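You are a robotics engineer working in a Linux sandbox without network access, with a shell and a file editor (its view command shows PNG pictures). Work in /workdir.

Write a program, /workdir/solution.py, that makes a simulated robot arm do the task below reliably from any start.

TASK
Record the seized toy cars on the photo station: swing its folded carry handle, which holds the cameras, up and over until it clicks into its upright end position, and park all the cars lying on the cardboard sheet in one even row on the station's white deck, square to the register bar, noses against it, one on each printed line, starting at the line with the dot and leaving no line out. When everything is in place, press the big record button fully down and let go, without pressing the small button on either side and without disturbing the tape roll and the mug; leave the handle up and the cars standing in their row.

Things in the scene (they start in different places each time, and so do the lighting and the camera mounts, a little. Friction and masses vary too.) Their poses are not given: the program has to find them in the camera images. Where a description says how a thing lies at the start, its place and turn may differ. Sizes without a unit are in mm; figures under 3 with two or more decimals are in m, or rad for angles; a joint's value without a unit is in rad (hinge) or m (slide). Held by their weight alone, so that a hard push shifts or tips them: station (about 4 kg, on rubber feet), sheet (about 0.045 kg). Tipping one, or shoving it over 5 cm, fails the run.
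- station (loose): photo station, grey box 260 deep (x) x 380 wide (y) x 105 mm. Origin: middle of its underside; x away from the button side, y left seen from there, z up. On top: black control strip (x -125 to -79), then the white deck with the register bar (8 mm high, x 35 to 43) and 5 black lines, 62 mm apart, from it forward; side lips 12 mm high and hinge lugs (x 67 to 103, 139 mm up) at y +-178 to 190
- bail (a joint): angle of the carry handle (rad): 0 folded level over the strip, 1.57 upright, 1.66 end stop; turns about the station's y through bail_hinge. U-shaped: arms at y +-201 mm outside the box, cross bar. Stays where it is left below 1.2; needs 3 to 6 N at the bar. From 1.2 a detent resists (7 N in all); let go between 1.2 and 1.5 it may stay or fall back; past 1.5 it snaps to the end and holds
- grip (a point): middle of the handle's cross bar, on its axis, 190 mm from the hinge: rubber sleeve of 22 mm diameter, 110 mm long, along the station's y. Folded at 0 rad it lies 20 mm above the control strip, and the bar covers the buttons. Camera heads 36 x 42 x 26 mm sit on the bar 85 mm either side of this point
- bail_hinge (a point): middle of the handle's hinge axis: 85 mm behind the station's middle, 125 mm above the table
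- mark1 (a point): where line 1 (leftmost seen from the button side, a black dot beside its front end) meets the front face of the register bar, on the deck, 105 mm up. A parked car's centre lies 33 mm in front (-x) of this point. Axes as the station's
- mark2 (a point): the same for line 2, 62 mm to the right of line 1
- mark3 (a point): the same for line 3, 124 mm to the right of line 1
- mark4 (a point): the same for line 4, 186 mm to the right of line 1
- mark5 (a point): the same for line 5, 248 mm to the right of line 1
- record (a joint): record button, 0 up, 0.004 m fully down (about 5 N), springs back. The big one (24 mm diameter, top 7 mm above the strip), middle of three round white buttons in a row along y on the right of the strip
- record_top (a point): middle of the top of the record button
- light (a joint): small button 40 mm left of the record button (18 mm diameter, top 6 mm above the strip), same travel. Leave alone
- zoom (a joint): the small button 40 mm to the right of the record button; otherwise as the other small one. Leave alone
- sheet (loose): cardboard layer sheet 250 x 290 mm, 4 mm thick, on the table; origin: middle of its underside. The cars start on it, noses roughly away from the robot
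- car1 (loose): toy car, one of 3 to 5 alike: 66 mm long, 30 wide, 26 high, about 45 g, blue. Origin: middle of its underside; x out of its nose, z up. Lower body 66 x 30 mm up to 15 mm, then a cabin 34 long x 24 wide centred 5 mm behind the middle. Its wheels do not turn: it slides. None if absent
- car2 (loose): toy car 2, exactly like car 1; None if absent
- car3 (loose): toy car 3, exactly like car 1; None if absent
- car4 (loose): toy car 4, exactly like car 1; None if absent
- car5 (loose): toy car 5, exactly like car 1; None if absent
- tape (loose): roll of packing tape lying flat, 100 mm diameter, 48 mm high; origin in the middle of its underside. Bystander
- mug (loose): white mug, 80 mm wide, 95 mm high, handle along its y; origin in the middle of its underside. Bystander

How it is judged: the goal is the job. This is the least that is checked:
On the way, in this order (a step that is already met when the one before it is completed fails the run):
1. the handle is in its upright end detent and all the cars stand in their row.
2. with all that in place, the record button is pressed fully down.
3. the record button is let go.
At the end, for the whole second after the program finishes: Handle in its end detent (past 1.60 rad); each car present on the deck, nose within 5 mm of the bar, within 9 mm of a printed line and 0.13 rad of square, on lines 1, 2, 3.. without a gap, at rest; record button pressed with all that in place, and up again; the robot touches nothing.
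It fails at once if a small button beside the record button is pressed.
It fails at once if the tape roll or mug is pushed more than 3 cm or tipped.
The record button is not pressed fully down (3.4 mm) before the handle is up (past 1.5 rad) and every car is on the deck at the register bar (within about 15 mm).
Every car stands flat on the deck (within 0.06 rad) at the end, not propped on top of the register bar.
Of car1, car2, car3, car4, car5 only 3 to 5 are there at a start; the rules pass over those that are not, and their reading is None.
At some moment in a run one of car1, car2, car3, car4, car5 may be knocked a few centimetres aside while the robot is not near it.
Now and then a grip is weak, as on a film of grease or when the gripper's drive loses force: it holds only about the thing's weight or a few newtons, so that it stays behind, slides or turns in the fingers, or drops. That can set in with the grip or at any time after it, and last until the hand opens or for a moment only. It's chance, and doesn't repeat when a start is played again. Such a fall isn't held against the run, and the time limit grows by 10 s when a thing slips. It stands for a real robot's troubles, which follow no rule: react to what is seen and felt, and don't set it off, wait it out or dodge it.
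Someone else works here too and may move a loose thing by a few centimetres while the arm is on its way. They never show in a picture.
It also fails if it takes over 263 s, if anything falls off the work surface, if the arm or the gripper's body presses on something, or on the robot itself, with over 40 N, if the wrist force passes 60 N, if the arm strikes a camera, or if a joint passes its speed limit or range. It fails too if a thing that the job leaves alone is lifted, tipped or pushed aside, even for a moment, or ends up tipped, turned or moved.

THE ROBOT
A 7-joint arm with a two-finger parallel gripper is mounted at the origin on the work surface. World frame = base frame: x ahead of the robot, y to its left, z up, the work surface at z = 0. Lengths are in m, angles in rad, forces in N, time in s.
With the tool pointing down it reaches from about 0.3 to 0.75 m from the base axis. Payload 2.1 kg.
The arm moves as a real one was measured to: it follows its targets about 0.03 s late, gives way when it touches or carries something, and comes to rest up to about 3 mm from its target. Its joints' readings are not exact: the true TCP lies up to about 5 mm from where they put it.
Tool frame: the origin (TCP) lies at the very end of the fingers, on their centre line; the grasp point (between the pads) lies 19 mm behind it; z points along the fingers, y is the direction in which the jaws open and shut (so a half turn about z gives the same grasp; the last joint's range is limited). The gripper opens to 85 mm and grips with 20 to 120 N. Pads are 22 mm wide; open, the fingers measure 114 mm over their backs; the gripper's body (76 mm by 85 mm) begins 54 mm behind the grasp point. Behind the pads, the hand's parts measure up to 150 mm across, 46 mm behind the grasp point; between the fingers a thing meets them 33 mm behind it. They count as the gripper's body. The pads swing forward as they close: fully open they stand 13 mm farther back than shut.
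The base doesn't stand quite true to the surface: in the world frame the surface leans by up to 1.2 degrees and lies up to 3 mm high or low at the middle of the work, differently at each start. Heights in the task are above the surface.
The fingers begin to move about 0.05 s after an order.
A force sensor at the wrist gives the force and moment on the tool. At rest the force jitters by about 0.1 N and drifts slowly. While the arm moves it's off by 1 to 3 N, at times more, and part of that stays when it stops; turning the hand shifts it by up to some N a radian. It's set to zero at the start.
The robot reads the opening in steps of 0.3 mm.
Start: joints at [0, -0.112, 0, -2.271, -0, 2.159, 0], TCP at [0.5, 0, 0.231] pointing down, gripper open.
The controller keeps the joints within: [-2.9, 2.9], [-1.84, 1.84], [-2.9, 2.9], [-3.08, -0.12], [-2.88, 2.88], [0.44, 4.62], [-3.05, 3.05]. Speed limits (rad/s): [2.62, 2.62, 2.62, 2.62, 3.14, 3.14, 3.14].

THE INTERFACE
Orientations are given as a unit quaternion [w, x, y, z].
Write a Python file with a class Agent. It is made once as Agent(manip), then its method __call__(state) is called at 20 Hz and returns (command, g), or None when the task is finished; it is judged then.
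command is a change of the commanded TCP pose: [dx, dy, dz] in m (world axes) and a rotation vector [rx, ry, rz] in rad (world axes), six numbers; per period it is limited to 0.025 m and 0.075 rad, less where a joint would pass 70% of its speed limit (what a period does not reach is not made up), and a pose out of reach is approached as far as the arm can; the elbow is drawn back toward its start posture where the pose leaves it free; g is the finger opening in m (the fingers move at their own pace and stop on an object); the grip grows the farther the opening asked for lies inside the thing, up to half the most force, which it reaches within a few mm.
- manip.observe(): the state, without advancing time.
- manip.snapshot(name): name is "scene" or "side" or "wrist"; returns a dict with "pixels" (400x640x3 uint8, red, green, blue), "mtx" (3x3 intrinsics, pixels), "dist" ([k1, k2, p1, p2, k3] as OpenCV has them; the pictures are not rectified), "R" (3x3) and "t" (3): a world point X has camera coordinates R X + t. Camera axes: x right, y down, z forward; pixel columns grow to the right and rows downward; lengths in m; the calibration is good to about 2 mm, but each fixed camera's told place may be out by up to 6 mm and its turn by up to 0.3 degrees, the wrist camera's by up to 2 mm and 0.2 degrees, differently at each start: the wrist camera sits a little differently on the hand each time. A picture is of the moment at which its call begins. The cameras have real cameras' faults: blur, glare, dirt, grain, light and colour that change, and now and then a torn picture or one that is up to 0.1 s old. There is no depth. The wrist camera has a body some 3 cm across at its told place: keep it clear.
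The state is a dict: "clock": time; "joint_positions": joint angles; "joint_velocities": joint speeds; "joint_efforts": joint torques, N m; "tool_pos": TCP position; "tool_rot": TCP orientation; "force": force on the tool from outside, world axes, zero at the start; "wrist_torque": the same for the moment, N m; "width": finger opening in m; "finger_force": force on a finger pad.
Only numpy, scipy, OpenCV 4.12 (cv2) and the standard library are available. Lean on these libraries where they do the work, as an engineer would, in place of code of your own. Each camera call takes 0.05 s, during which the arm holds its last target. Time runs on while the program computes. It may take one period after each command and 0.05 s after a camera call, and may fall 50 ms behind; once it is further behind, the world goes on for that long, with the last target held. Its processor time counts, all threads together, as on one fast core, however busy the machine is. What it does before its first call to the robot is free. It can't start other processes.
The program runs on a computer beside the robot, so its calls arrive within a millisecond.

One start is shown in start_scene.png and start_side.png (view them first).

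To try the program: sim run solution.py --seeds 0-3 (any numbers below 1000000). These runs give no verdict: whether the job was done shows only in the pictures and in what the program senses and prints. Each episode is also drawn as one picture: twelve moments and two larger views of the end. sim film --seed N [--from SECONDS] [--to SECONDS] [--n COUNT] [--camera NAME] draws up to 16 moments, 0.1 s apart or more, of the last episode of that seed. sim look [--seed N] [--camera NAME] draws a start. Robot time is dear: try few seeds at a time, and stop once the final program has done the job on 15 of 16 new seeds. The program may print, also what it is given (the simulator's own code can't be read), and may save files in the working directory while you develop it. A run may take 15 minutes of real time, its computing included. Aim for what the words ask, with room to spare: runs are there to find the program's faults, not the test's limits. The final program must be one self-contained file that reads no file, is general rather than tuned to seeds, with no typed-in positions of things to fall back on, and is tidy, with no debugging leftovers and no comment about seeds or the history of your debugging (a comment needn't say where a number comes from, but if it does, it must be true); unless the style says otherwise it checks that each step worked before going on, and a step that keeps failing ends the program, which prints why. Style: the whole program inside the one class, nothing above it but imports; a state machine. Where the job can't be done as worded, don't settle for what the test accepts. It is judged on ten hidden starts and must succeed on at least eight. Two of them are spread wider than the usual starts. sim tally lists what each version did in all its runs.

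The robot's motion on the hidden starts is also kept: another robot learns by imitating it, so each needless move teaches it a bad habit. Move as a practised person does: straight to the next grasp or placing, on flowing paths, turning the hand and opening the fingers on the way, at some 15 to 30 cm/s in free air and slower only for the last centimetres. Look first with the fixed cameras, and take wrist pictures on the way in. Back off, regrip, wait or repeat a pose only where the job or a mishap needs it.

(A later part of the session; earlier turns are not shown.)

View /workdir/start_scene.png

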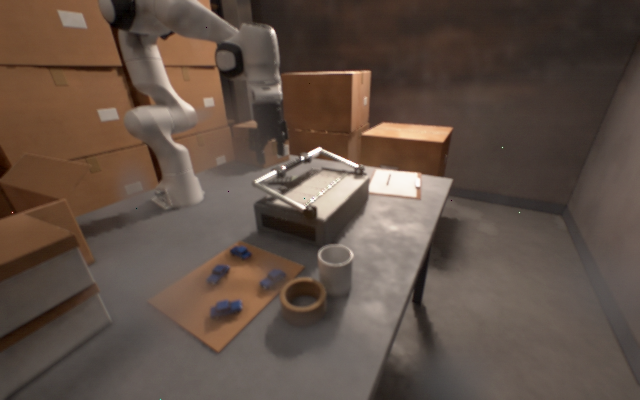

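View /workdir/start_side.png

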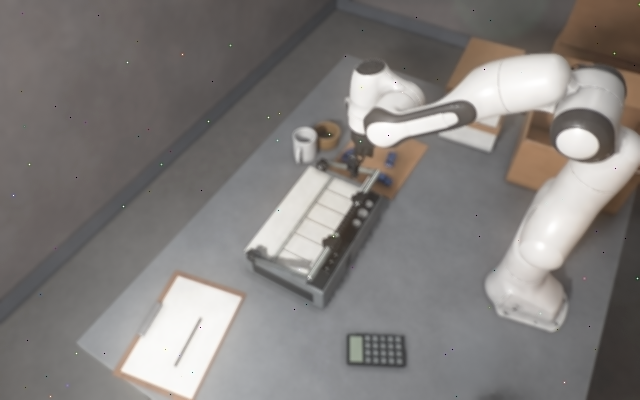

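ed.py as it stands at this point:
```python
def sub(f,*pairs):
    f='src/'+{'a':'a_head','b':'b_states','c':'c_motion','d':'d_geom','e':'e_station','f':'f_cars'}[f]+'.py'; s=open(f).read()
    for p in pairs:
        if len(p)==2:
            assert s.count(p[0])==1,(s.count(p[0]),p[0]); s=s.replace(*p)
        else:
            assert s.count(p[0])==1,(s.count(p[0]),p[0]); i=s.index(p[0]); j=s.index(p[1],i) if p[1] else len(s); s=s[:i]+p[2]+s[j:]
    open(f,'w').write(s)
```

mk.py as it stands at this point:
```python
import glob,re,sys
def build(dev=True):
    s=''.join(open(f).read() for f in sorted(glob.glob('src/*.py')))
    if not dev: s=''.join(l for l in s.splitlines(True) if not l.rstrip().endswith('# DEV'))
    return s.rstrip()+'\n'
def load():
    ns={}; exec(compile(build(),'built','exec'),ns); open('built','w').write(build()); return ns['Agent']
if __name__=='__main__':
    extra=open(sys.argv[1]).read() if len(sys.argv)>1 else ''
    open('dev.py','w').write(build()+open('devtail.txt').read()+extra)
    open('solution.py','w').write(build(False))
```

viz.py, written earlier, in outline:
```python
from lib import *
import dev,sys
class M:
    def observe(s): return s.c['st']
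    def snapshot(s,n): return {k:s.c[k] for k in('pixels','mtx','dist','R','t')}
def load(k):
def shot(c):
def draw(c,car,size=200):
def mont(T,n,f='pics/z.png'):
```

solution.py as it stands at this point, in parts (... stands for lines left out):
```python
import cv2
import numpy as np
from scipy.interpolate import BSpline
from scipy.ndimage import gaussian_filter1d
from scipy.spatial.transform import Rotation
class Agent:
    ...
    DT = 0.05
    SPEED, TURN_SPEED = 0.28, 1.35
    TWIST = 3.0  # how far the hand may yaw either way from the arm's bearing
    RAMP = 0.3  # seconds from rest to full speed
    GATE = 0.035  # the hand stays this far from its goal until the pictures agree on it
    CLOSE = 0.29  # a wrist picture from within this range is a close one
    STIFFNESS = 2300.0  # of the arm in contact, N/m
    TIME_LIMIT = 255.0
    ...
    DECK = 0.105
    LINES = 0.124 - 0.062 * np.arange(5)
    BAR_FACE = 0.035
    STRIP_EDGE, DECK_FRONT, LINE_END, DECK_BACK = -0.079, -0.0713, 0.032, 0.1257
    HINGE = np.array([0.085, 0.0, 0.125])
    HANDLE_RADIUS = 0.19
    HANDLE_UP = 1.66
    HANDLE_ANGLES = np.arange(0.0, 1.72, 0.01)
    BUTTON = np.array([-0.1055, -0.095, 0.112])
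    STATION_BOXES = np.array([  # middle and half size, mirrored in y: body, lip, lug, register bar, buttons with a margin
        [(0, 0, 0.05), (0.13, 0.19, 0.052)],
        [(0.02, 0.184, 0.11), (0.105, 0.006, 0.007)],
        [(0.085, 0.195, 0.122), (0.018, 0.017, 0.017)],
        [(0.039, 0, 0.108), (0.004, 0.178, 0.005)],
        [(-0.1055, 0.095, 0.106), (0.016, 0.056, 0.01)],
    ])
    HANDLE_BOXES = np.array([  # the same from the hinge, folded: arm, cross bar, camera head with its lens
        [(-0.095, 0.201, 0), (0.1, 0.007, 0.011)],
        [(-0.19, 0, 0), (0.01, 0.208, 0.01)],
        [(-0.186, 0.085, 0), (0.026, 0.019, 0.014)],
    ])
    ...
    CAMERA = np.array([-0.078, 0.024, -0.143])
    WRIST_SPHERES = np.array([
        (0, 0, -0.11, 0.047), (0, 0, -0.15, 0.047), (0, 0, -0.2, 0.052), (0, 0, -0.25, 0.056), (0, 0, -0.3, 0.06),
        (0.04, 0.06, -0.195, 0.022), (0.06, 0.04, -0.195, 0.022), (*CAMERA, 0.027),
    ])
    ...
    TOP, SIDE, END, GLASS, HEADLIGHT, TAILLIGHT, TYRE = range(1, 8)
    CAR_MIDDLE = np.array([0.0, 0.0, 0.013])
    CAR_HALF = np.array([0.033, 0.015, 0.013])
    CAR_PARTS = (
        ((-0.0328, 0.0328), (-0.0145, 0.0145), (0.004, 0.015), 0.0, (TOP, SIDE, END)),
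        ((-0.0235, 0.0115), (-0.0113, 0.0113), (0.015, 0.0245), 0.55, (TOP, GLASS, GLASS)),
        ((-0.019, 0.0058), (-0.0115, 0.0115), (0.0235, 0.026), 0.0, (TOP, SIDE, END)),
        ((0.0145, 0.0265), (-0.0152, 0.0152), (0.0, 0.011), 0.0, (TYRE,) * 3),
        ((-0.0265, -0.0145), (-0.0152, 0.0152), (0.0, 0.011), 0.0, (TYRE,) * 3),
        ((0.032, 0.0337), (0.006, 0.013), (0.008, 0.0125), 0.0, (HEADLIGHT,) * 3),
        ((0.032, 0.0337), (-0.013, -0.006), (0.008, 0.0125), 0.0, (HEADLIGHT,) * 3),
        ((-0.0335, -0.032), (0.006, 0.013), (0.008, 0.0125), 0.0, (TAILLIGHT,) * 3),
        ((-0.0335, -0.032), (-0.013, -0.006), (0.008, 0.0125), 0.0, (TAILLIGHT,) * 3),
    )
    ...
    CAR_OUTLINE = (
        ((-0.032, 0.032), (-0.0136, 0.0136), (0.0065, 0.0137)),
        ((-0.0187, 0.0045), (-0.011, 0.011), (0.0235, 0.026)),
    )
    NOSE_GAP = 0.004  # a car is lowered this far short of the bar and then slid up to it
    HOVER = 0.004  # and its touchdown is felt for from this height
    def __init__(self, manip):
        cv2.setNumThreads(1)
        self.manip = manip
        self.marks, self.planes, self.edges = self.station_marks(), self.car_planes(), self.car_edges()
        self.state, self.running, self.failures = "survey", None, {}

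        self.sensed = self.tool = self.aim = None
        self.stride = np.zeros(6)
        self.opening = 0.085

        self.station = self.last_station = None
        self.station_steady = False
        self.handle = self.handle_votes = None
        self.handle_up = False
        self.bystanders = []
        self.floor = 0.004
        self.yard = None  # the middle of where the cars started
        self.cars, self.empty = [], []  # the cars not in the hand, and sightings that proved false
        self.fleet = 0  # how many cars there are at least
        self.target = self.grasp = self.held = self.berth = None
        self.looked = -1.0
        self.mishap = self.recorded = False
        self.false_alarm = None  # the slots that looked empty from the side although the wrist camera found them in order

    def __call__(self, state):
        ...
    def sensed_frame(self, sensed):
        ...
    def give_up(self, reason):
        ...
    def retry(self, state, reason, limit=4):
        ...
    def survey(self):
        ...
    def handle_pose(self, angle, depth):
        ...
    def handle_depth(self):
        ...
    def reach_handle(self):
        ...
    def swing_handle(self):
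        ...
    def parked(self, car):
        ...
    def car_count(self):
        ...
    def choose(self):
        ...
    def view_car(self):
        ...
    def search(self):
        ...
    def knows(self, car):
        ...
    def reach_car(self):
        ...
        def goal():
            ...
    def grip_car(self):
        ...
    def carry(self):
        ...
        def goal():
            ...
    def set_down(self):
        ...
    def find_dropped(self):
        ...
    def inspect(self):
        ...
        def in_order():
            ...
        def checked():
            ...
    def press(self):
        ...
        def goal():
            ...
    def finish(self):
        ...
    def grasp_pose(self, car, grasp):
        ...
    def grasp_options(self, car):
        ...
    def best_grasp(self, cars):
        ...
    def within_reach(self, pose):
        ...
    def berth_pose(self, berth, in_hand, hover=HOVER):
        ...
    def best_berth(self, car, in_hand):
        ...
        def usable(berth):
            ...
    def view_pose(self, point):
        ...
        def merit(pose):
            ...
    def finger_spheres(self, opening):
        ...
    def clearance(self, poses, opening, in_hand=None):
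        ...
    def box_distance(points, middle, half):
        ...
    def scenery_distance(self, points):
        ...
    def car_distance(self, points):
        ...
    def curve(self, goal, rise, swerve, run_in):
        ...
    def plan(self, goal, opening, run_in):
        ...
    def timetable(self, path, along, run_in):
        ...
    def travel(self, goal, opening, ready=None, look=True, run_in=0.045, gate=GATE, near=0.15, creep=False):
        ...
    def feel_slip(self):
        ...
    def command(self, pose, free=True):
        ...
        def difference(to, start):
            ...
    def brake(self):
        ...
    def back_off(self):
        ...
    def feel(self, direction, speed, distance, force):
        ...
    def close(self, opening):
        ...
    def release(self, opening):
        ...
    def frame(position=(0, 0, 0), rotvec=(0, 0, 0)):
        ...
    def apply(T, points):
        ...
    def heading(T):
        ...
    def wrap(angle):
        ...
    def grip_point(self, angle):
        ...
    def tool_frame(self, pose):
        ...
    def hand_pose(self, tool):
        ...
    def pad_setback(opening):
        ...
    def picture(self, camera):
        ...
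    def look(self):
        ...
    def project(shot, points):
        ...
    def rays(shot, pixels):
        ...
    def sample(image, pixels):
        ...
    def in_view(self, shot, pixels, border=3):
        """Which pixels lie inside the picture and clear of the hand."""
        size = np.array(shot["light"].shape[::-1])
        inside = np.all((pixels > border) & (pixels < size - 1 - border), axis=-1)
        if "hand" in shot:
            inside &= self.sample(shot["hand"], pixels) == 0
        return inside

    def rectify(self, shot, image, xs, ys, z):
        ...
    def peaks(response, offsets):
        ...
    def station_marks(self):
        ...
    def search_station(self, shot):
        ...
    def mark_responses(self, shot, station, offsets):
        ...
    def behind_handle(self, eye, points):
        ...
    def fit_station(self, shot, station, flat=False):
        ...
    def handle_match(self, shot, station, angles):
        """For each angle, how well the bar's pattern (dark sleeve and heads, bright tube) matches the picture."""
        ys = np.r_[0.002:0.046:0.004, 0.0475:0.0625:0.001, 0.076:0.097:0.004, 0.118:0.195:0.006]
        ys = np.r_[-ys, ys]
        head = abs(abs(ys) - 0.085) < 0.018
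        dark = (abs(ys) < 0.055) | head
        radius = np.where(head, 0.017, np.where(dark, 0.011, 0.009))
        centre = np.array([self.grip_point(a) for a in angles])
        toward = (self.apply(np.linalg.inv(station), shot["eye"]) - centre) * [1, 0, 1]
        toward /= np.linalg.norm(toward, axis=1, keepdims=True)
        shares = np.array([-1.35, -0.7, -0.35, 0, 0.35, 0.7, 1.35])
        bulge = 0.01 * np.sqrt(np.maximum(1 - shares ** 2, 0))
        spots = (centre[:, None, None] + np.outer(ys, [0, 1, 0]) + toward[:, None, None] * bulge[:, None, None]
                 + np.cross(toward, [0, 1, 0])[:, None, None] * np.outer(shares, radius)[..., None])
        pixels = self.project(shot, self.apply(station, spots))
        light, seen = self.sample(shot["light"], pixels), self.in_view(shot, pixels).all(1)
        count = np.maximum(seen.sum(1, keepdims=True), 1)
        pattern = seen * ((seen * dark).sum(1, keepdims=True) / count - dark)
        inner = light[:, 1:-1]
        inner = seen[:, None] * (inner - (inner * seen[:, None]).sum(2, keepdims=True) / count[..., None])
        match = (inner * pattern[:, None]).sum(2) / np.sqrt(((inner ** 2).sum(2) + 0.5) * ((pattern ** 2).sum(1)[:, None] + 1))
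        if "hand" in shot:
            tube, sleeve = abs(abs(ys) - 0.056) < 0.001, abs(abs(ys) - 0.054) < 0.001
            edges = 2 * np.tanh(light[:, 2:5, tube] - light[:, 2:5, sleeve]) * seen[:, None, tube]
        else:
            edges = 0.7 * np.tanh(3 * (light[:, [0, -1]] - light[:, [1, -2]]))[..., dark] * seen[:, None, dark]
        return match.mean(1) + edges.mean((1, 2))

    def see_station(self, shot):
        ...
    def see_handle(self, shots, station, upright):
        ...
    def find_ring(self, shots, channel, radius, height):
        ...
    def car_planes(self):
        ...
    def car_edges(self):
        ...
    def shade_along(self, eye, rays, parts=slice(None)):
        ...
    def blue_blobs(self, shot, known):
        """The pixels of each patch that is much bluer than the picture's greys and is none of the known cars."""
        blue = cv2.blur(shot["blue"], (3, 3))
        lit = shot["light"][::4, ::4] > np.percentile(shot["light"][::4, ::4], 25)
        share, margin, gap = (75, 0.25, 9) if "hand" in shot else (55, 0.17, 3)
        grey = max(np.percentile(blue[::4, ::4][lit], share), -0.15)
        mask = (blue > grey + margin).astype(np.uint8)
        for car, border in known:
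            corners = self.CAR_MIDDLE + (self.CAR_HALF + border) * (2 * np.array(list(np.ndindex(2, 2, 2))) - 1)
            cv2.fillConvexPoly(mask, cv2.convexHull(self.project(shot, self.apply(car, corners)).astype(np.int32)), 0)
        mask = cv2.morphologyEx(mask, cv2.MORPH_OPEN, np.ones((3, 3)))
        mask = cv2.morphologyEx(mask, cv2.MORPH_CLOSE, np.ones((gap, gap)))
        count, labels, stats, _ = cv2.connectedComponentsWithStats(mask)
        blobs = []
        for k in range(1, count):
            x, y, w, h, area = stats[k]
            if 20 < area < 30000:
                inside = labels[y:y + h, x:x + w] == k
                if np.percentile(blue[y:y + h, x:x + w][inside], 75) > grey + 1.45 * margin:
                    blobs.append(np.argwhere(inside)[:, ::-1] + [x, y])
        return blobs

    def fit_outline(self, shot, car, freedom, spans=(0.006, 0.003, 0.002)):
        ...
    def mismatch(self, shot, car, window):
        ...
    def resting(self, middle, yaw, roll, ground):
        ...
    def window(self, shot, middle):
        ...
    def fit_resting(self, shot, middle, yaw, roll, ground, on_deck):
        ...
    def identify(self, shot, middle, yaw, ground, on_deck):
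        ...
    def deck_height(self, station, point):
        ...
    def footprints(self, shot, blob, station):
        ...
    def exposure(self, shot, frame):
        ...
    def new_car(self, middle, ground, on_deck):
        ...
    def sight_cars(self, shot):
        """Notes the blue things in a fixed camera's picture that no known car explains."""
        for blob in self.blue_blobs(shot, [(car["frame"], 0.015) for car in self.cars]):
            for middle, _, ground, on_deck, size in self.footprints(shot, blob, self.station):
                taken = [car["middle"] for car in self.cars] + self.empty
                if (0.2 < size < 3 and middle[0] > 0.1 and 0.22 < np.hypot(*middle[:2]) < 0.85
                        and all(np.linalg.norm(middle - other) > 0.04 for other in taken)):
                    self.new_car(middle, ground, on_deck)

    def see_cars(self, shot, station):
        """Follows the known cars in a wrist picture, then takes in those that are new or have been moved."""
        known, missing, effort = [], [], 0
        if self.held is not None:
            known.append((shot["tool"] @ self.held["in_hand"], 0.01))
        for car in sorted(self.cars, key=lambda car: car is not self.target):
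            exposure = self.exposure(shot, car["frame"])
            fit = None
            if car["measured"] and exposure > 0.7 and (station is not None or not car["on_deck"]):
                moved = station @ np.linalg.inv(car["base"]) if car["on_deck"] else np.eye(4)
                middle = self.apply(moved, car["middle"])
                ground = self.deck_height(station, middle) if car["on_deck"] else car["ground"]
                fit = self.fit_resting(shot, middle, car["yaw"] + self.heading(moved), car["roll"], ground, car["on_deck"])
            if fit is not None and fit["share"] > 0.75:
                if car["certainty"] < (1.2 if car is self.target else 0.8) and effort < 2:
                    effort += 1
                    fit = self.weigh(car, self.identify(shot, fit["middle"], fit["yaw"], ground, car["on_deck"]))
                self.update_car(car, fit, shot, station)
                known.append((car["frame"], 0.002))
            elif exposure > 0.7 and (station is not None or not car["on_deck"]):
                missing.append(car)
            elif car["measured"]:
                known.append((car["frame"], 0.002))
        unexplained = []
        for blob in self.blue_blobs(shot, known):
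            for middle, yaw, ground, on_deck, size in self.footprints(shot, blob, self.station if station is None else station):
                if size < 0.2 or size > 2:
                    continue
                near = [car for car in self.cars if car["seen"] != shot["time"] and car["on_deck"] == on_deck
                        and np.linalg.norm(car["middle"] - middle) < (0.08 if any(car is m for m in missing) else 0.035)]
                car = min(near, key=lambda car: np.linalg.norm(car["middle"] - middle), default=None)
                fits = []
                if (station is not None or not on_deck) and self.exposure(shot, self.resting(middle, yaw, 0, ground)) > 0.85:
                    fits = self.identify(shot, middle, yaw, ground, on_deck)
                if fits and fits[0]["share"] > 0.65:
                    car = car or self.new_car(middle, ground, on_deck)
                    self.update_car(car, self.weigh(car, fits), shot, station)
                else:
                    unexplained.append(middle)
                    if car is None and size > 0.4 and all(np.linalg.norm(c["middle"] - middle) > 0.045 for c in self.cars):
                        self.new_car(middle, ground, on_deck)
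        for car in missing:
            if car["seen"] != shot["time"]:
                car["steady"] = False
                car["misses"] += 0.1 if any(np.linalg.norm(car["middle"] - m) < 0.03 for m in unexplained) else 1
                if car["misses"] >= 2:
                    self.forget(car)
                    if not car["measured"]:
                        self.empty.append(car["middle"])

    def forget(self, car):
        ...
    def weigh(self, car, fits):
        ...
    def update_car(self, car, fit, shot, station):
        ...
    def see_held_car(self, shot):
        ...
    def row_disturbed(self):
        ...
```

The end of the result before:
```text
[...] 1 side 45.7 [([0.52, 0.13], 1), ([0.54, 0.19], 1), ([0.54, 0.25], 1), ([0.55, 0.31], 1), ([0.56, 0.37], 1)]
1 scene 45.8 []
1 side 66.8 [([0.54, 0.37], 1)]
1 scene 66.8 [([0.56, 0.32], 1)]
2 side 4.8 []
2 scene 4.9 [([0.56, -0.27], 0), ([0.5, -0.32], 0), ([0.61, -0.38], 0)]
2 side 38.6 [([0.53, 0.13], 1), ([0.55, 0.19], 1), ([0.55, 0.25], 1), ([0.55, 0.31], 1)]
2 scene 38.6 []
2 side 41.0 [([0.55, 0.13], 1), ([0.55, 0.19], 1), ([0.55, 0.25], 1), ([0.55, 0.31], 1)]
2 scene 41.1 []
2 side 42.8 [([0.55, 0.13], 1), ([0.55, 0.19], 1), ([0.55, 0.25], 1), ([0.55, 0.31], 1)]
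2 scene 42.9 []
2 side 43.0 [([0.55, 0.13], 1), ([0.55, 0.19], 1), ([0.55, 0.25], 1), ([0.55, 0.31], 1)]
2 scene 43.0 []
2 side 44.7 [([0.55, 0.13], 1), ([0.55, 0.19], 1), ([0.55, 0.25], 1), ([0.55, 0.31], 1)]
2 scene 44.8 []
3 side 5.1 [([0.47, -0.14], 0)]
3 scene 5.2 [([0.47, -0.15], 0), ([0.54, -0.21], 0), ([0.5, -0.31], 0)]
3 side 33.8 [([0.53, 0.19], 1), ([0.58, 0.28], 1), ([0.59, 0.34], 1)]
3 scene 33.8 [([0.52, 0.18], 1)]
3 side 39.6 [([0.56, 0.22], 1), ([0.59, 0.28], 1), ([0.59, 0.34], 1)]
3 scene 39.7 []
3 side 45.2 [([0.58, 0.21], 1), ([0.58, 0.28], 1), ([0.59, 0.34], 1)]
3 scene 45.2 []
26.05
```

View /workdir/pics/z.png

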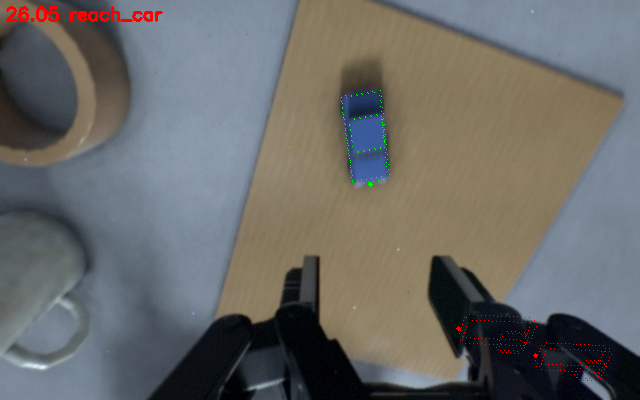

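```bash
cd /workdir; python3 - <<'E'
from ed import sub
sub('f',('''        mask = (blue > grey + margin).astype(np.uint8)
''','''        if "hand" in shot:
            self.wrist_grey = grey if self.wrist_grey is None else self.wrist_grey
            grey, blue = max(grey, self.wrist_grey - 0.08), blue * (1 - shot["hand"]) - shot["hand"]
        mask = (blue > grey + margin).astype(np.uint8)
'''),
('''                taken = [car''','''    def see_cars''','''                if 0.2 < size < 3:
                    self.note_sighting(middle, ground, on_deck)

    def note_sighting(self, middle, ground, on_deck):
        taken = [car["middle"] for car in self.cars] + self.empty
        if middle[0] > 0.1 and 0.22 < np.hypot(*middle[:2]) < 0.85 and all(np.linalg.norm(middle - other) > 0.045 for other in taken):
            self.new_car(middle, ground, on_deck)

'''),
('''                    if car is None and size > 0.4 and all(np.linalg.norm(c["middle"] - middle) > 0.045 for c in self.cars):
                        self.new_car(middle, ground, on_deck)''','''                    if car is None and size > 0.4 and not on_deck:
                        self.note_sighting(middle, ground, on_deck)'''))
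sub('b',("        self.looked = -1.0\n","        self.looked = -1.0\n        self.wrist_grey = None  # the blueness of grey things in the first wrist picture\n"))
E
python3 mk.py; for s in 0 1 5; do sim run dev.py --seeds $s; done; grep -h -E 'handle seen|grip |touch|row|in hand|bump' runs/[456].txt | cut -c1-200
```

```text
seed 0: ran (80.49 s, 1.19 s of it while the program computed)
  peaks (forces smoothed over 0.04 s; joint_speed as a share of its limit): {'wrist_N': 23.07, 'joint_speed': 0.75}; upsets: ['car2 knocked at 46.3 s']
  printed:
    4.9 s: the way to the handle ended unseen; trying again.
    8.5 s: the way to the handle ended unseen; trying again.
    32.0 s: the way with a car ended bumped; trying again.
    35.0 s: the way with a car ended unseen; trying again.
    42.7 s: the way to a car ended unseen; trying again.
    45.4 s: the way to a car ended unseen; trying again.
    49.2 s: the way to a car ended bumped; trying again.
    52.1 s: the way to a car ended bumped; trying again.
    55.0 s: the way to a car ended bumped; trying again.
    57.9 s: the way to a car ended bumped; trying again.
    61.4 s: the way to a car ended unseen; trying again.
    64.1 s: the way to a car ended unseen; trying again.
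    66.7 s: the way to a car ended unseen; trying again.
    69.4 s: the way to a car ended unseen; trying again.
    73.2 s: the way to a car ended bumped; trying again.
    76.1 s: the way to a car ended bumped; trying again.
    Giving up at 79.0 s: the way to a car ended bumped, 7 times.
    run 4
seed 0 drawn, picture: /workdir/pics/film_18_0.png
1 run
seed 1: ran (59.05 s, 0.8 s of it while the program computed)
  peaks (forces smoothed over 0.04 s; joint_speed as a share of its limit): {'wrist_N': 19.56, 'joint_speed': 0.62}; upsets: ['car4 knocked at 39.4 s']
  printed:
    21.2 s: the car is not as it was; trying again.
    39.7 s: the row is not in order; trying again.
    Done at 57.6 s: handle up, 4 cars in their row, record pressed.
    run 5
seed 1 drawn, picture: /workdir/pics/film_19_1.png
1 run
seed 5: ran (56.09 s, 0.99 s of it while the program computed)
  peaks (forces smoothed over 0.04 s; joint_speed as a share of its limit): {'wrist_N': 19.69, 'joint_speed': 0.6}
  printed:
    Done at 54.7 s: handle up, 5 cars in their row, record pressed.
    run 6
seed 5 drawn, picture: /workdir/pics/film_20_5.png
1 run
1 0.00 handle seen at 0.200 1.986
1 4.93 handle seen at 0.190 0.650
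1 8.54 handle seen at 1.630 0.378
1 12.70 grip 28.320 60.137 [ 0.607 -0.556  0.548] q7 -0.681 err [ 0.941  0.098  1.242  1.008 -2.225  1.731] ground 6.328
1 16.40 touch True [-0.6 -0.1  4.4] car z [ -0.7 124.3 111.1]
1 20.45 grip 31.860 60.382 [-2.654 -0.702  0.72 ] q7 -1.954 err [ 0.831 -0.4    0.896  2.461 -2.256  1.513] ground 5.085
1 24.10 bump [-8.8  4.3 14.5] 0.006
1 24.25 touch True [-1.8  0.7  4.7] car z [ -2.2  61.7 111.7]
1 27.85 grip 63.425 65.429 [ 2.  -4.7 -0.1] q7 0.491 err [  1.3  -2.2  -0.9   7.5 -20.    6.4] ground 5.623
1 31.50 bump [ 4.9 15.1  0.5] 0.059
1 37.37 bump [-7.7  6.7  7.1] 0.003
1 37.52 touch True [ 1.185 -0.644  2.537] car z [ -4.8  -3.4 113.7]
1 48.72 bump [-0.1 -0.7  7.2] 0.015
1 51.62 bump [-0.9 -0.1 11.5] 0.015
1 54.52 bump [-1.6  0.5 11.4] 0.015
1 57.42 bump [-0.8  0.6 11.9] 0.015
1 72.72 bump [-0.3 -0.6  8.2] 0.015
1 75.62 bump [-1.  -0.1 12. ] 0.015
1 78.52 bump [-1.  -0.  11.5] 0.015
1 0.00 handle seen at 0.000 1.827
1 5.02 handle seen at 1.600 1.049
1 9.12 grip 28.320 62.138 [-1.73  -0.359  0.737] q7 0.578 err [ 1.197  0.308  1.473 -0.485 -3.158  1.636] ground 6.513
1 10.72 in hand 0.581 0.690 0.113 0.166
1 12.97 touch True [-3.5 -2.2 14.5] car z [ -1.8 123.2 103.7]
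1 17.02 grip 28.025 61.435 [1.196 2.31  0.655] q7 -1.883 err [ 1.114 -0.2    1.179  1.78  -1.613  1.794] ground 10.386
1 20.57 touch True [-0.421  0.001  2.515] car z [ -1.5  61.5 106.5]
1 25.18 grip 28.025 60.794 [1.195 2.613 0.728] q7 -2.174 err [ 0.918 -0.218  1.069  1.9   -0.875  1.828] ground 11.647
1 28.93 touch True [-0.338  0.28   2.763] car z [ -1.6  -0.5 105.7]
1 33.44 grip 28.025 61.304 [-2.788  3.126  0.679] q7 2.212 err [ 1.7  0.1  0.9 -1.1 -0.9  7.2] ground 11.207
1 38.14 touch True [-0.43  -0.206  2.62 ] car z [ -1.7 -62.5 104.9]
1 42.09 grip 32.155 63.384 [0.51  3.264 0.152] q7 -1.108 err [ 1.1 -0.1  0.2  2.7  0.2  7.5] ground 108.900
1 43.59 bump [-4.5 -1.7 17.8] 0.004
1 43.74 touch True [-0.245  0.153  2.779] car z [ -1.2 -62.7 112.6]
1 47.59 grip 28.615 60.356 [ 0.08  -0.095 -0.085] q7 0.207 err [ 0.5 -0.  -0.   0.5 -0.6  6.2] ground 108.514
1 50.39 touch True [0.195 0.499 3.817] car z [ -1.4 -61.9 100.4]
1 53.08 grip 28.025 62.259 [-0.436  0.07   0.626] q7 0.689 err [ 0.9  0.7  1.3  3.2 -1.1  6.6] ground 111.490
1 53.88 touch True [-1.4  1.   4.8] car z [ -1.5   0.  106. ]
1 56.48 row () [0.072 0.118 0.127 0.163]
1 57.63 row () [0.074 0.121 0.125 0.159]
1 0.00 handle seen at 0.180 0.874
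1 5.06 handle seen at 1.610 1.645
1 8.73 grip 28.320 60.365 [1.424 0.088 0.248] q7 0.522 err [ 0.9  0.4  1.8 -2.  -1.4 12.8] ground 0.708
1 10.38 in hand 0.591 0.750 0.859 1.558
1 12.03 touch True [-0.676 -0.212  3.624] car z [ -1.6 123.4 106.3]
1 16.33 grip 28.025 61.882 [ 1.367 -0.282  0.632] q7 0.454 err [ 1.5  0.3  1.4 -1.8 -2.  15.3] ground 0.208
1 18.80 in hand 0.524 0.893 1.065 0.732
1 20.10 touch True [-0.955  0.557  3.454] car z [ -1.3  62.2 107.3]
1 24.40 grip 28.320 62.940 [ 1.544 -2.388  0.289] q7 2.732 err [ 1.6  0.4  1.1  1.1 -0.7 16.8] ground 0.477
1 28.41 touch True [-0.169  0.004  3.97 ] car z [ -1.8   0.1 105. ]
1 32.76 grip 28.320 61.279 [ 2.178 -2.563 -0.228] q7 2.332 err [ 1.8  0.5  0.9  1.4 -1.4 15.3] ground -0.744
1 36.91 touch True [-1.216  0.186  3.529] car z [ -1.9 -61.9 110.6]
1 41.26 grip 28.025 61.115 [ 1.426 -2.448  0.27 ] q7 2.395 err [ 1.4  0.5  1.4  2.4 -2.  16. ] ground 0.419
1 45.22 touch True [-1.04  -0.007  3.226] car z [  -2.1 -123.5  104.6]
1 53.37 row () [0.028 0.179 0.183 0.267 0.339]
1 54.67 row () [0.034 0.178 0.156 0.23  0.255]
```

```bash
cd /workdir; head -32 runs/4.txt | cut -c1-220; head -12 runs/6.txt | cut -c1-220;  awk '$2>18 && $2<22' runs/5.txt | cut -c1-200;awk '$2>38 && $2<54' runs/5.txt | grep -v slide| cut -c1-170; python3 - <<'E'
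from viz import *
T=[]
for k,ts in((4,(1,1.8,2.5,12.0)),(5,(21.1,39.6,41,43,45))):
    log,pics=load(k); T+=[overlay(min([c for c in pics if c['name']=='wrist'],key=lambda c:abs(c['time']-t))) for t in ts]
mont(T,3)
E
```

View /workdir/pics/z.png

```text
1 0.00 handle seen at 0.200 1.986
1 0.00 station [ 0.545  0.243 -0.   ] -0.129 (([ 0.734 -0.148] 0.050 0.095) ([ 0.758 -0.319] 0.052 0.048)) ([ 0.474 -0.052  0.017] [ 0.474 -0.269  0.017] [ 0.477 -0.148  0.017] [ 0.586 -0.201  0.017] [ 0.588 -0.103  0.01
1 0.00 -> reach_handle
1 0.00 plan (0 0) slack 1.702 len 0.368 rooms [82.3 14.4] goal [ 0.445  0.256  0.139 -0.002 -0.012 -1.7  ]
2 1.08 look ([556.5 240.6   9. ] -0.125 False 0.170) (( [473.7 -53.   17.1] 0.127 0 0.974 0.802 S None) ( [ 474.9 -268.9   17. ] -0.150 0 1.000 0.826 S None) ( [ 477.3 -148.7   17. ] 2.867 0 1.000 1.047 S None) ( [ 587.4
2 1.68 look ([556.3 241.6   9.7] -0.124 True 0.170) () 5
2 1.93 look ([562.2 241.2   9.9] -0.122 False 0.170) () 5
2 2.13 look None () 5
2 2.33 look None () 5
2 2.53 look None () 5
2 2.73 look None () 5
2 2.93 look None () 5
2 3.13 look None () 5
2 3.33 look None () 5
2 3.53 look None () 5
2 3.73 look None () 5
2 3.93 look None () 5
2 4.13 look None () 5
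2 4.33 look None () 5
1 4.93 -> survey
1 4.93 handle seen at 0.190 0.650
1 4.93 station [ 0.553  0.305 -0.   ] -0.125 (([ 0.734 -0.148] 0.050 0.095) ([ 0.758 -0.319] 0.052 0.048)) ([ 0.474 -0.053  0.017] [ 0.475 -0.269  0.017] [ 0.477 -0.149  0.017] [ 0.587 -0.202  0.017] [ 0.588 -0.103  0.01
1 4.93 -> reach_handle
1 4.93 plan (0 0) slack 1.732 len 0.182 rooms [52.2 14.5] goal [ 0.453  0.317  0.137 -0.001 -0.011 -1.696]
2 5.49 look ([564.5 302.3   9.5] -0.148 False 0.200) () 5
2 5.69 look None () 5
2 5.89 look ([562.8 302.8   8.4] -0.118 False 0.200) () 5
2 6.09 look ([564.3 301.3  -2.1] -0.125 False 0.190) () 5
2 6.29 look ([563.4 301.8   8. ] -0.117 False 0.200) () 5
2 6.49 look None () 5
2 6.69 look None () 5
2 6.89 look None () 5
1 0.00 handle seen at 0.180 0.874
1 0.00 station [0.632 0.102 0.   ] 0.000 (([ 0.761 -0.202] 0.050 0.095) ([ 0.737 -0.319] 0.052 0.048)) ([ 0.435 -0.315  0.017] [ 0.46  -0.25   0.017] [ 0.507 -0.161  0.017] [ 0.561 -0.341  0.02 ] [ 0.587 -0.223  0.017])
1 0.00 -> reach_handle
1 0.00 plan (0 0) slack 1.761 len 0.222 rooms [67.7 14.6] goal [ 0.53   0.102  0.135  0.    -0.01  -1.571]
2 1.26 look ([622.8 106.5   3. ] -0.035 False 0.190) (( [ 438.7 -314.4   17. ] -3.016 0 1.000 1.611 S None) ( [ 463.2 -248.5   17. ] -2.807 0 1.000 1.240 S None) ( [ 508.6 -160.2   17. ] -0.803 0 0.862 1.028 S None) ( [ 
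2 1.46 look ([621.8 107.2   1.7] -0.049 True 0.290) (( [ 440.6 -313.8   17. ] -3.009 0 1.000 1.611 S None) ( [ 464.6 -247.9   17. ] -2.806 0 1.000 1.240 S None) ( [ 509.4 -159.2   17. ] -0.806 0 0.966 1.028 S None)) 5
2 1.66 look ([620.3 106.8   2.8] -0.063 True 0.290) (( [ 442.4 -314.6   17. ] -3.005 0 1.000 1.611 S None) ( [ 466.5 -248.3   17. ] -2.785 0 0.850 1.240 S None)) 5
2 1.86 look ([623.9 105.7   0. ] -0.057 False 0.290) () 5
2 2.06 look ([623.4 105.2   0.1] -0.059 True 0.290) () 5
1 3.26 -> swing_handle
2 3.26 swing 0.296 [0. 0. 0.] tan 0.000 give [0. 0. 0.] 20.945 24.404
2 3.31 swing 0.308 [ 1.234 -1.43  -2.096] tan -1.623 give [0. 0. 0.] 20.945 24.370
2 18.02 look None () 3
2 18.62 look ([528.  258.    2.2] 0.104 True 1.660) () 3
2 19.12 deck 0 -5.449 -1.166 0.038 range 0.288 share 0.897
2 19.12 look ([528.9 257.3   4.3] 0.093 True 1.660) () 3
2 19.32 deck 0 -5.503 -1.312 0.022 range 0.263 share 0.929
2 19.32 look ([528.6 257.8   4.4] 0.093 True 1.660) (( [513.9 379.2 122.8] 0.115 0 0.929 1.595 S None)) 3
2 19.52 deck 0 -3.389 -0.669 -0.001 range 0.244 share 1.000
2 19.52 look ([527.9 257.5   3.8] 0.099 True 1.660) (( [514.8 380.  121.9] 0.098 0 1.000 1.595 S None)) 3
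1 20.37 -> set_down
1 20.57 touch True [-0.421  0.001  2.515] car z [ -1.5  61.5 106.5]
2 20.62 slide [-0.978  0.148  2.72 ] [ -1.2  61.5 106.5]
2 20.67 slide [-1.003  0.375  2.078] [ -0.8  61.3 106.5]
2 20.72 slide [-5.8 -1.3  7.1] [ -0.2  61.3 106.5]
1 20.87 -> choose
1 20.87 -> reach_car
1 20.87 plan (0 0) slack 3.345 len 0.187 rooms [2.8 6.7] goal [ 0.514  0.38   0.112  0.01  -0.1    0.098]
2 21.17 deck 0 -2.252 -0.867 -0.007 range 0.204 share 1.000
2 21.17 deck 1 -0.531 -0.774 -0.012 range 0.189 share 0.907
2 21.17 look ([525.8 257.5   3.7] 0.107 True 1.660) () 4
1 21.17 -> choose
1 21.17 -> reach_car
1 21.17 plan (0 0) slack 4.678 len 0.735 rooms [26.4 14. ] goal [ 0.479 -0.267  0.015  0.099 -0.015  1.418]
2 21.62 deck 0 -1.611 -0.344 0.034 range 0.259 share 0.929
2 21.62 deck 1 -0.114 -0.918 0.042 range 0.235 share 0.941
2 21.62 look ([527.8 257.4   3.7] 0.111 True 1.660) () 4
1 38.14 touch True [-0.43  -0.206  2.62 ] car z [ -1.7 -62.5 104.9]
1 38.44 -> choose
1 38.44 -> inspect
1 38.44 plan (0 0) slack 12.996 len 0.272 rooms [ 2.9 66.5] goal [ 0.525  0.213  0.289 -0.001  0.003  0.103]
2 38.89 deck 1 -1.551 -3.669 0.007 range 0.248 share 0.793
2 38.89 deck 2 -0.594 -2.789 -0.030 range 0.219 share 0.909
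2 38.89 deck 3 -1.897 -1.120 -0.003 range 0.203 share 0.884
2 38.89 look ([527.8 256.9   5.8] 0.108 True 1.660) () 4
2 39.49 deck 0 -3.705 -0.775 0.002 range 0.408 share 1.000
2 39.49 deck 1 -1.349 -1.216 -0.021 range 0.381 share 1.000
2 39.49 deck 2 -1.224 -0.634 -0.007 range 0.362 share 0.932
2 39.49 deck 3 -9.922 18.516 -0.004 range 0.352 share 0.841
2 39.49 look ([528.8 257.5   4.1] 0.104 True 1.660) () 4
2 39.69 deck 0 -3.240 -0.637 0.003 range 0.420 share 1.000
2 39.69 deck 1 -1.463 -1.023 -0.008 range 0.394 share 1.000
2 39.69 deck 2 -5.373 9.129 -0.238 range 0.377 share 0.946
2 39.69 deck 2 -22.791 -25.566 -0.138 range 0.365 share 0.977
2 39.69 look ([529.5 257.7   4. ] 0.105 True 1.660) (( [512.  229.9 122. ] -0.033 0 0.977 0.589 - None)) 4
1 39.69 -> choose
1 39.69 -> reach_car
1 39.69 plan (0 0) slack 2.373 len 0.227 rooms [99.9  6.7] goal [0.507 0.23  0.125 0.    0.    1.538]
2 40.39 deck 2 -23.130 -25.529 -0.135 range 0.305 share 1.000
2 40.39 deck 1 -0.744 -1.457 -0.008 range 0.338 share 0.955
2 40.39 deck 2 -5.963 8.834 -0.252 range 0.317 share 0.947
2 40.39 look ([528.9 259.5   4.1] 0.109 True 1.660) (( [524.5 267.2 122.2] -0.143 0 0.947 1.494 S None) (T [511.2 231.2 122.1] -0.026 0 1.000 0.987 S None)) 4
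2 40.59 deck 2 -23.114 -25.374 -0.135 range 0.290 share 0.974
2 40.59 deck 1 -0.605 -0.846 -0.013 range 0.326 share 1.000
2 40.59 deck 2 -6.153 9.024 -0.249 range 0.303 share 1.000
2 40.59 look ([528.5 259.4   3.2] 0.107 True 1.660) (( [523.9 267.6 121.2] -0.142 0 1.000 1.494 S None) (T [510.7 231.6 121.2] -0.028 0 0.974 1.390 S None)) 4
2 40.79 deck 2 -23.123 -25.141 -0.133 range 0.267 share 0.947
2 40.79 deck 0 -1.375 0.539 0.009 range 0.345 share 1.000
2 40.79 deck 1 -0.649 -0.640 -0.011 range 0.307 share 1.000
2 40.79 deck 2 -6.161 9.116 -0.247 range 0.281 share 0.957
2 40.79 look ([528.  259.8   3.3] 0.109 True 1.660) (( [523.3 267.9 121.4] -0.139 0 0.957 1.494 S None) (T [510.2 232.  121.3] -0.025 0 0.947 1.390 S None)) 4
2 40.99 deck 2 -22.958 -25.252 -0.137 range 0.247 share 0.947
2 40.99 deck 1 -1.009 -1.386 -0.007 range 0.288 share 1.000
2 40.99 deck 2 -6.037 9.020 -0.225 range 0.261 share 0.947
2 40.99 look ([527.4 260.3   4. ] 0.107 True 1.660) (( [523.1 267.9 122.1] -0.118 0 0.947 1.494 S None) (T [509.9 232.1 121.9] -0.030 0 0.947 1.390 S None)) 4
1 41.84 -> grip_car
1 42.09 grip 32.155 63.384 [0.51  3.264 0.152] q7 -1.108 err [ 1.1 -0.1  0.2  2.7  0.2  7.5] ground 108.900
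1 42.09 -> carry
1 42.09 plan (0 0) slack 2.000 len 0.176 rooms [1.6 4.4] goal [0.533 0.197 0.128 0.011 0.006 1.678]
2 42.34 look ([526.  258.4   3.3] 0.113 True 1.660) () 3
2 42.54 look ([526.8 259.    3.3] 0.105 True 1.660) () 3
2 42.74 look ([526.8 259.1   3. ] 0.112 True 1.660) () 2
1 43.59 bump [-4.5 -1.7 17.8] 0.004
1 43.64 -> set_down
1 43.74 touch True [-0.245  0.153  2.779] car z [ -1.2 -62.7 112.6]
1 44.34 -> choose
1 44.34 -> view_car
1 44.34 plan (0 0) slack 1.752 len 0.247 rooms [-1.8 32.5] goal [0.522 0.262 0.254 0.    0.    1.682]
2 44.94 deck 3 13.881 0.662 0.069 range 0.266 share 0.921
2 44.94 deck 2 -5.729 8.169 -0.241 range 0.297 share 0.929
2 44.94 look ([527.4 258.6   2.4] 0.104 True 1.660) ((T [522.7 267.  120.4] -0.137 0 0.929 0.453 - None)) 4
2 45.14 deck 2 -6.000 8.272 -0.245 range 0.324 share 0.926
2 45.14 deck 1 -1.404 -1.954 -0.002 range 0.350 share 1.000
2 45.14 deck 3 13.535 0.361 0.058 range 0.296 share 0.974
2 45.14 look ([527.8 259.4   3.3] 0.107 True 1.660) (( [549.9 200.  121.4] 0.164 0 0.974 1.008 S None) (T [523.1 267.4 121.3] -0.138 0 0.926 0.820 S None)) 4
1 45.14 -> choose
1 45.14 -> reach_car
1 45.14 plan (0 0) slack 2.000 len 0.201 rooms [18.6  6.5] goal [ 0.549  0.2    0.112  0.016 -0.099  0.164]
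2 45.74 deck 3 14.651 0.149 0.063 range 0.296 share 0.842
2 45.74 deck 2 -6.088 8.718 -0.237 range 0.321 share 0.926
2 45.74 look ([528.5 259.6   3.1] 0.104 True 1.660) ((T [551.6 199.6 121. ] 0.167 0 0.842 1.279 S None) ( [523.7 267.6 121.2] -0.134 0 0.926 0.820 S None)) 4
2 45.94 deck 3 15.144 0.379 0.061 range 0.284 share 0.811
2 45.94 deck 2 -6.359 8.745 -0.232 range 0.308 share 0.926
2 45.94 look ([528.6 259.1   3.4] 0.101 True 1.660) ((T [552.1 199.1 121.1] 0.161 0 0.811 1.279 S None) ( [523.7 267.  121.4] -0.131 0 0.926 0.820 S None)) 4
2 46.14 deck 3 15.838 0.210 0.053 range 0.266 share 0.816
2 46.14 deck 1 -2.140 -0.905 0.016 range 0.317 share 0.926
2 46.14 deck 2 -6.124 8.622 -0.239 range 0.288 share 0.897
2 46.14 look ([528.5 258.8   3.7] 0.103 True 1.660) ((T [553.  198.8 121.4] 0.156 0 0.816 1.279 S None) ( [523.9 266.5 121.7] -0.136 0 0.897 0.820 S None)) 4
2 46.34 deck 3 16.870 0.241 0.048 range 0.252 share 0.795
2 46.34 deck 0 -4.219 -0.028 0.048 range 0.341 share 1.000
2 46.34 deck 1 -1.513 -0.895 0.021 range 0.300 share 1.000
2 46.34 deck 2 -6.335 8.633 -0.239 range 0.271 share 0.962
2 46.34 look ([528.4 258.2   3.7] 0.103 True 1.660) ((T [553.9 198.4 121.5] 0.152 0 0.795 1.279 S None) ( [523.6 266.1 121.7] -0.136 0 0.962 0.820 S None)) 4
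1 47.34 -> grip_car
1 47.59 grip 28.615 60.356 [ 0.08  -0.095 -0.085] q7 0.207 err [ 0.5 -0.  -0.   0.5 -0.6  6.2] ground 108.514
1 47.59 -> carry
1 47.59 plan (0 0) slack 2.000 len 0.157 rooms [-8.9  4.4] goal [ 0.533  0.196  0.116  0.013 -0.096  0.103]
2 47.74 deck 2 -6.029 8.468 -0.231 range 0.174 share 0.960
2 47.74 look ([527.7 256.5   4.8] 0.107 True 1.660) (( [522.9 264.4 122.8] -0.124 0 0.960 0.820 S None)) 3
2 47.94 deck 2 -6.828 6.695 -0.249 range 0.201 share 0.821
2 47.94 deck 1 -2.286 -2.824 -0.022 range 0.232 share 0.800
2 47.94 look ([528.1 256.8   6.6] 0.107 True 1.660) (( [522.6 262.8 124.6] -0.142 0 0.821 0.820 S None)) 3
2 48.14 deck 1 -1.194 -1.530 -0.001 range 0.271 share 1.000
2 48.14 deck 2 -5.938 8.342 -0.249 range 0.244 share 0.963
2 48.14 look ([527.9 256.7   5. ] 0.105 True 1.660) (( [523.2 264.5 123. ] -0.144 0 0.963 0.820 S None)) 3
1 49.14 -> set_down
1 50.39 touch True [0.195 0.499 3.817] car z [ -1.4 -61.9 100.4]
1 50.99 -> choose
1 50.99 -> reach_car
1 50.99 plan (0 0) slack 2.000 len 0.201 rooms [ 1.628 -0.279] goal [ 0.522  0.265  0.114 -0.014 -0.099 -0.144]
2 51.34 deck 2 -6.451 6.802 -0.241 range 0.210 share 0.815
2 51.34 deck 3 -2.493 -0.794 0.006 range 0.192 share 0.795
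2 51.34 deck 1 -2.418 -3.639 0.010 range 0.238 share 0.741
2 51.34 look ([527.8 256.8   6. ] 0.103 True 1.660) ((T [522.8 263.  124. ] -0.139 0 0.815 1.809 S None)) 4
2 51.56 deck 2 -5.256 8.541 -0.240 range 0.220 share 0.962
2 51.56 deck 1 -1.042 -0.804 0.007 range 0.246 share 1.000
2 51.56 deck 3 -1.023 -0.789 0.004 range 0.206 share 0.978
2 51.56 look ([527.9 256.8   4.6] 0.103 True 1.660) ((T [524.1 264.9 122.7] -0.137 0 0.962 1.809 S None)) 4
2 51.76 deck 2 -5.765 6.646 -0.238 range 0.218 share 0.838
2 51.76 deck 1 -1.994 -3.778 -0.007 range 0.236 share 0.893
2 51.76 deck 3 -0.514 -1.388 -0.019 range 0.217 share 0.917
2 51.76 look ([527.9 257.7   6.5] 0.101 True 1.660) ((T [523.2 264.  124.5] -0.137 0 0.838 1.809 S None)) 4
1 52.88 -> grip_car
1 53.08 grip 28.025 62.259 [-0.436  0.07   0.626] q7 0.689 err [ 0.9  0.7  1.3  3.2 -1.1  6.6] ground 111.490
1 53.08 -> carry
1 53.08 plan (0 0) slack 4.769 len 0.009 rooms [0.6 4.3] goal [ 0.525  0.258  0.12   0.013 -0.102  0.101]
2 53.08 look ([527.2 257.1   4.7] 0.108 True 1.660) () 3
1 53.58 -> set_down
1 53.88 touch True [-1.4  1.   4.8] car z [ -1.5   0.  106. ]
```

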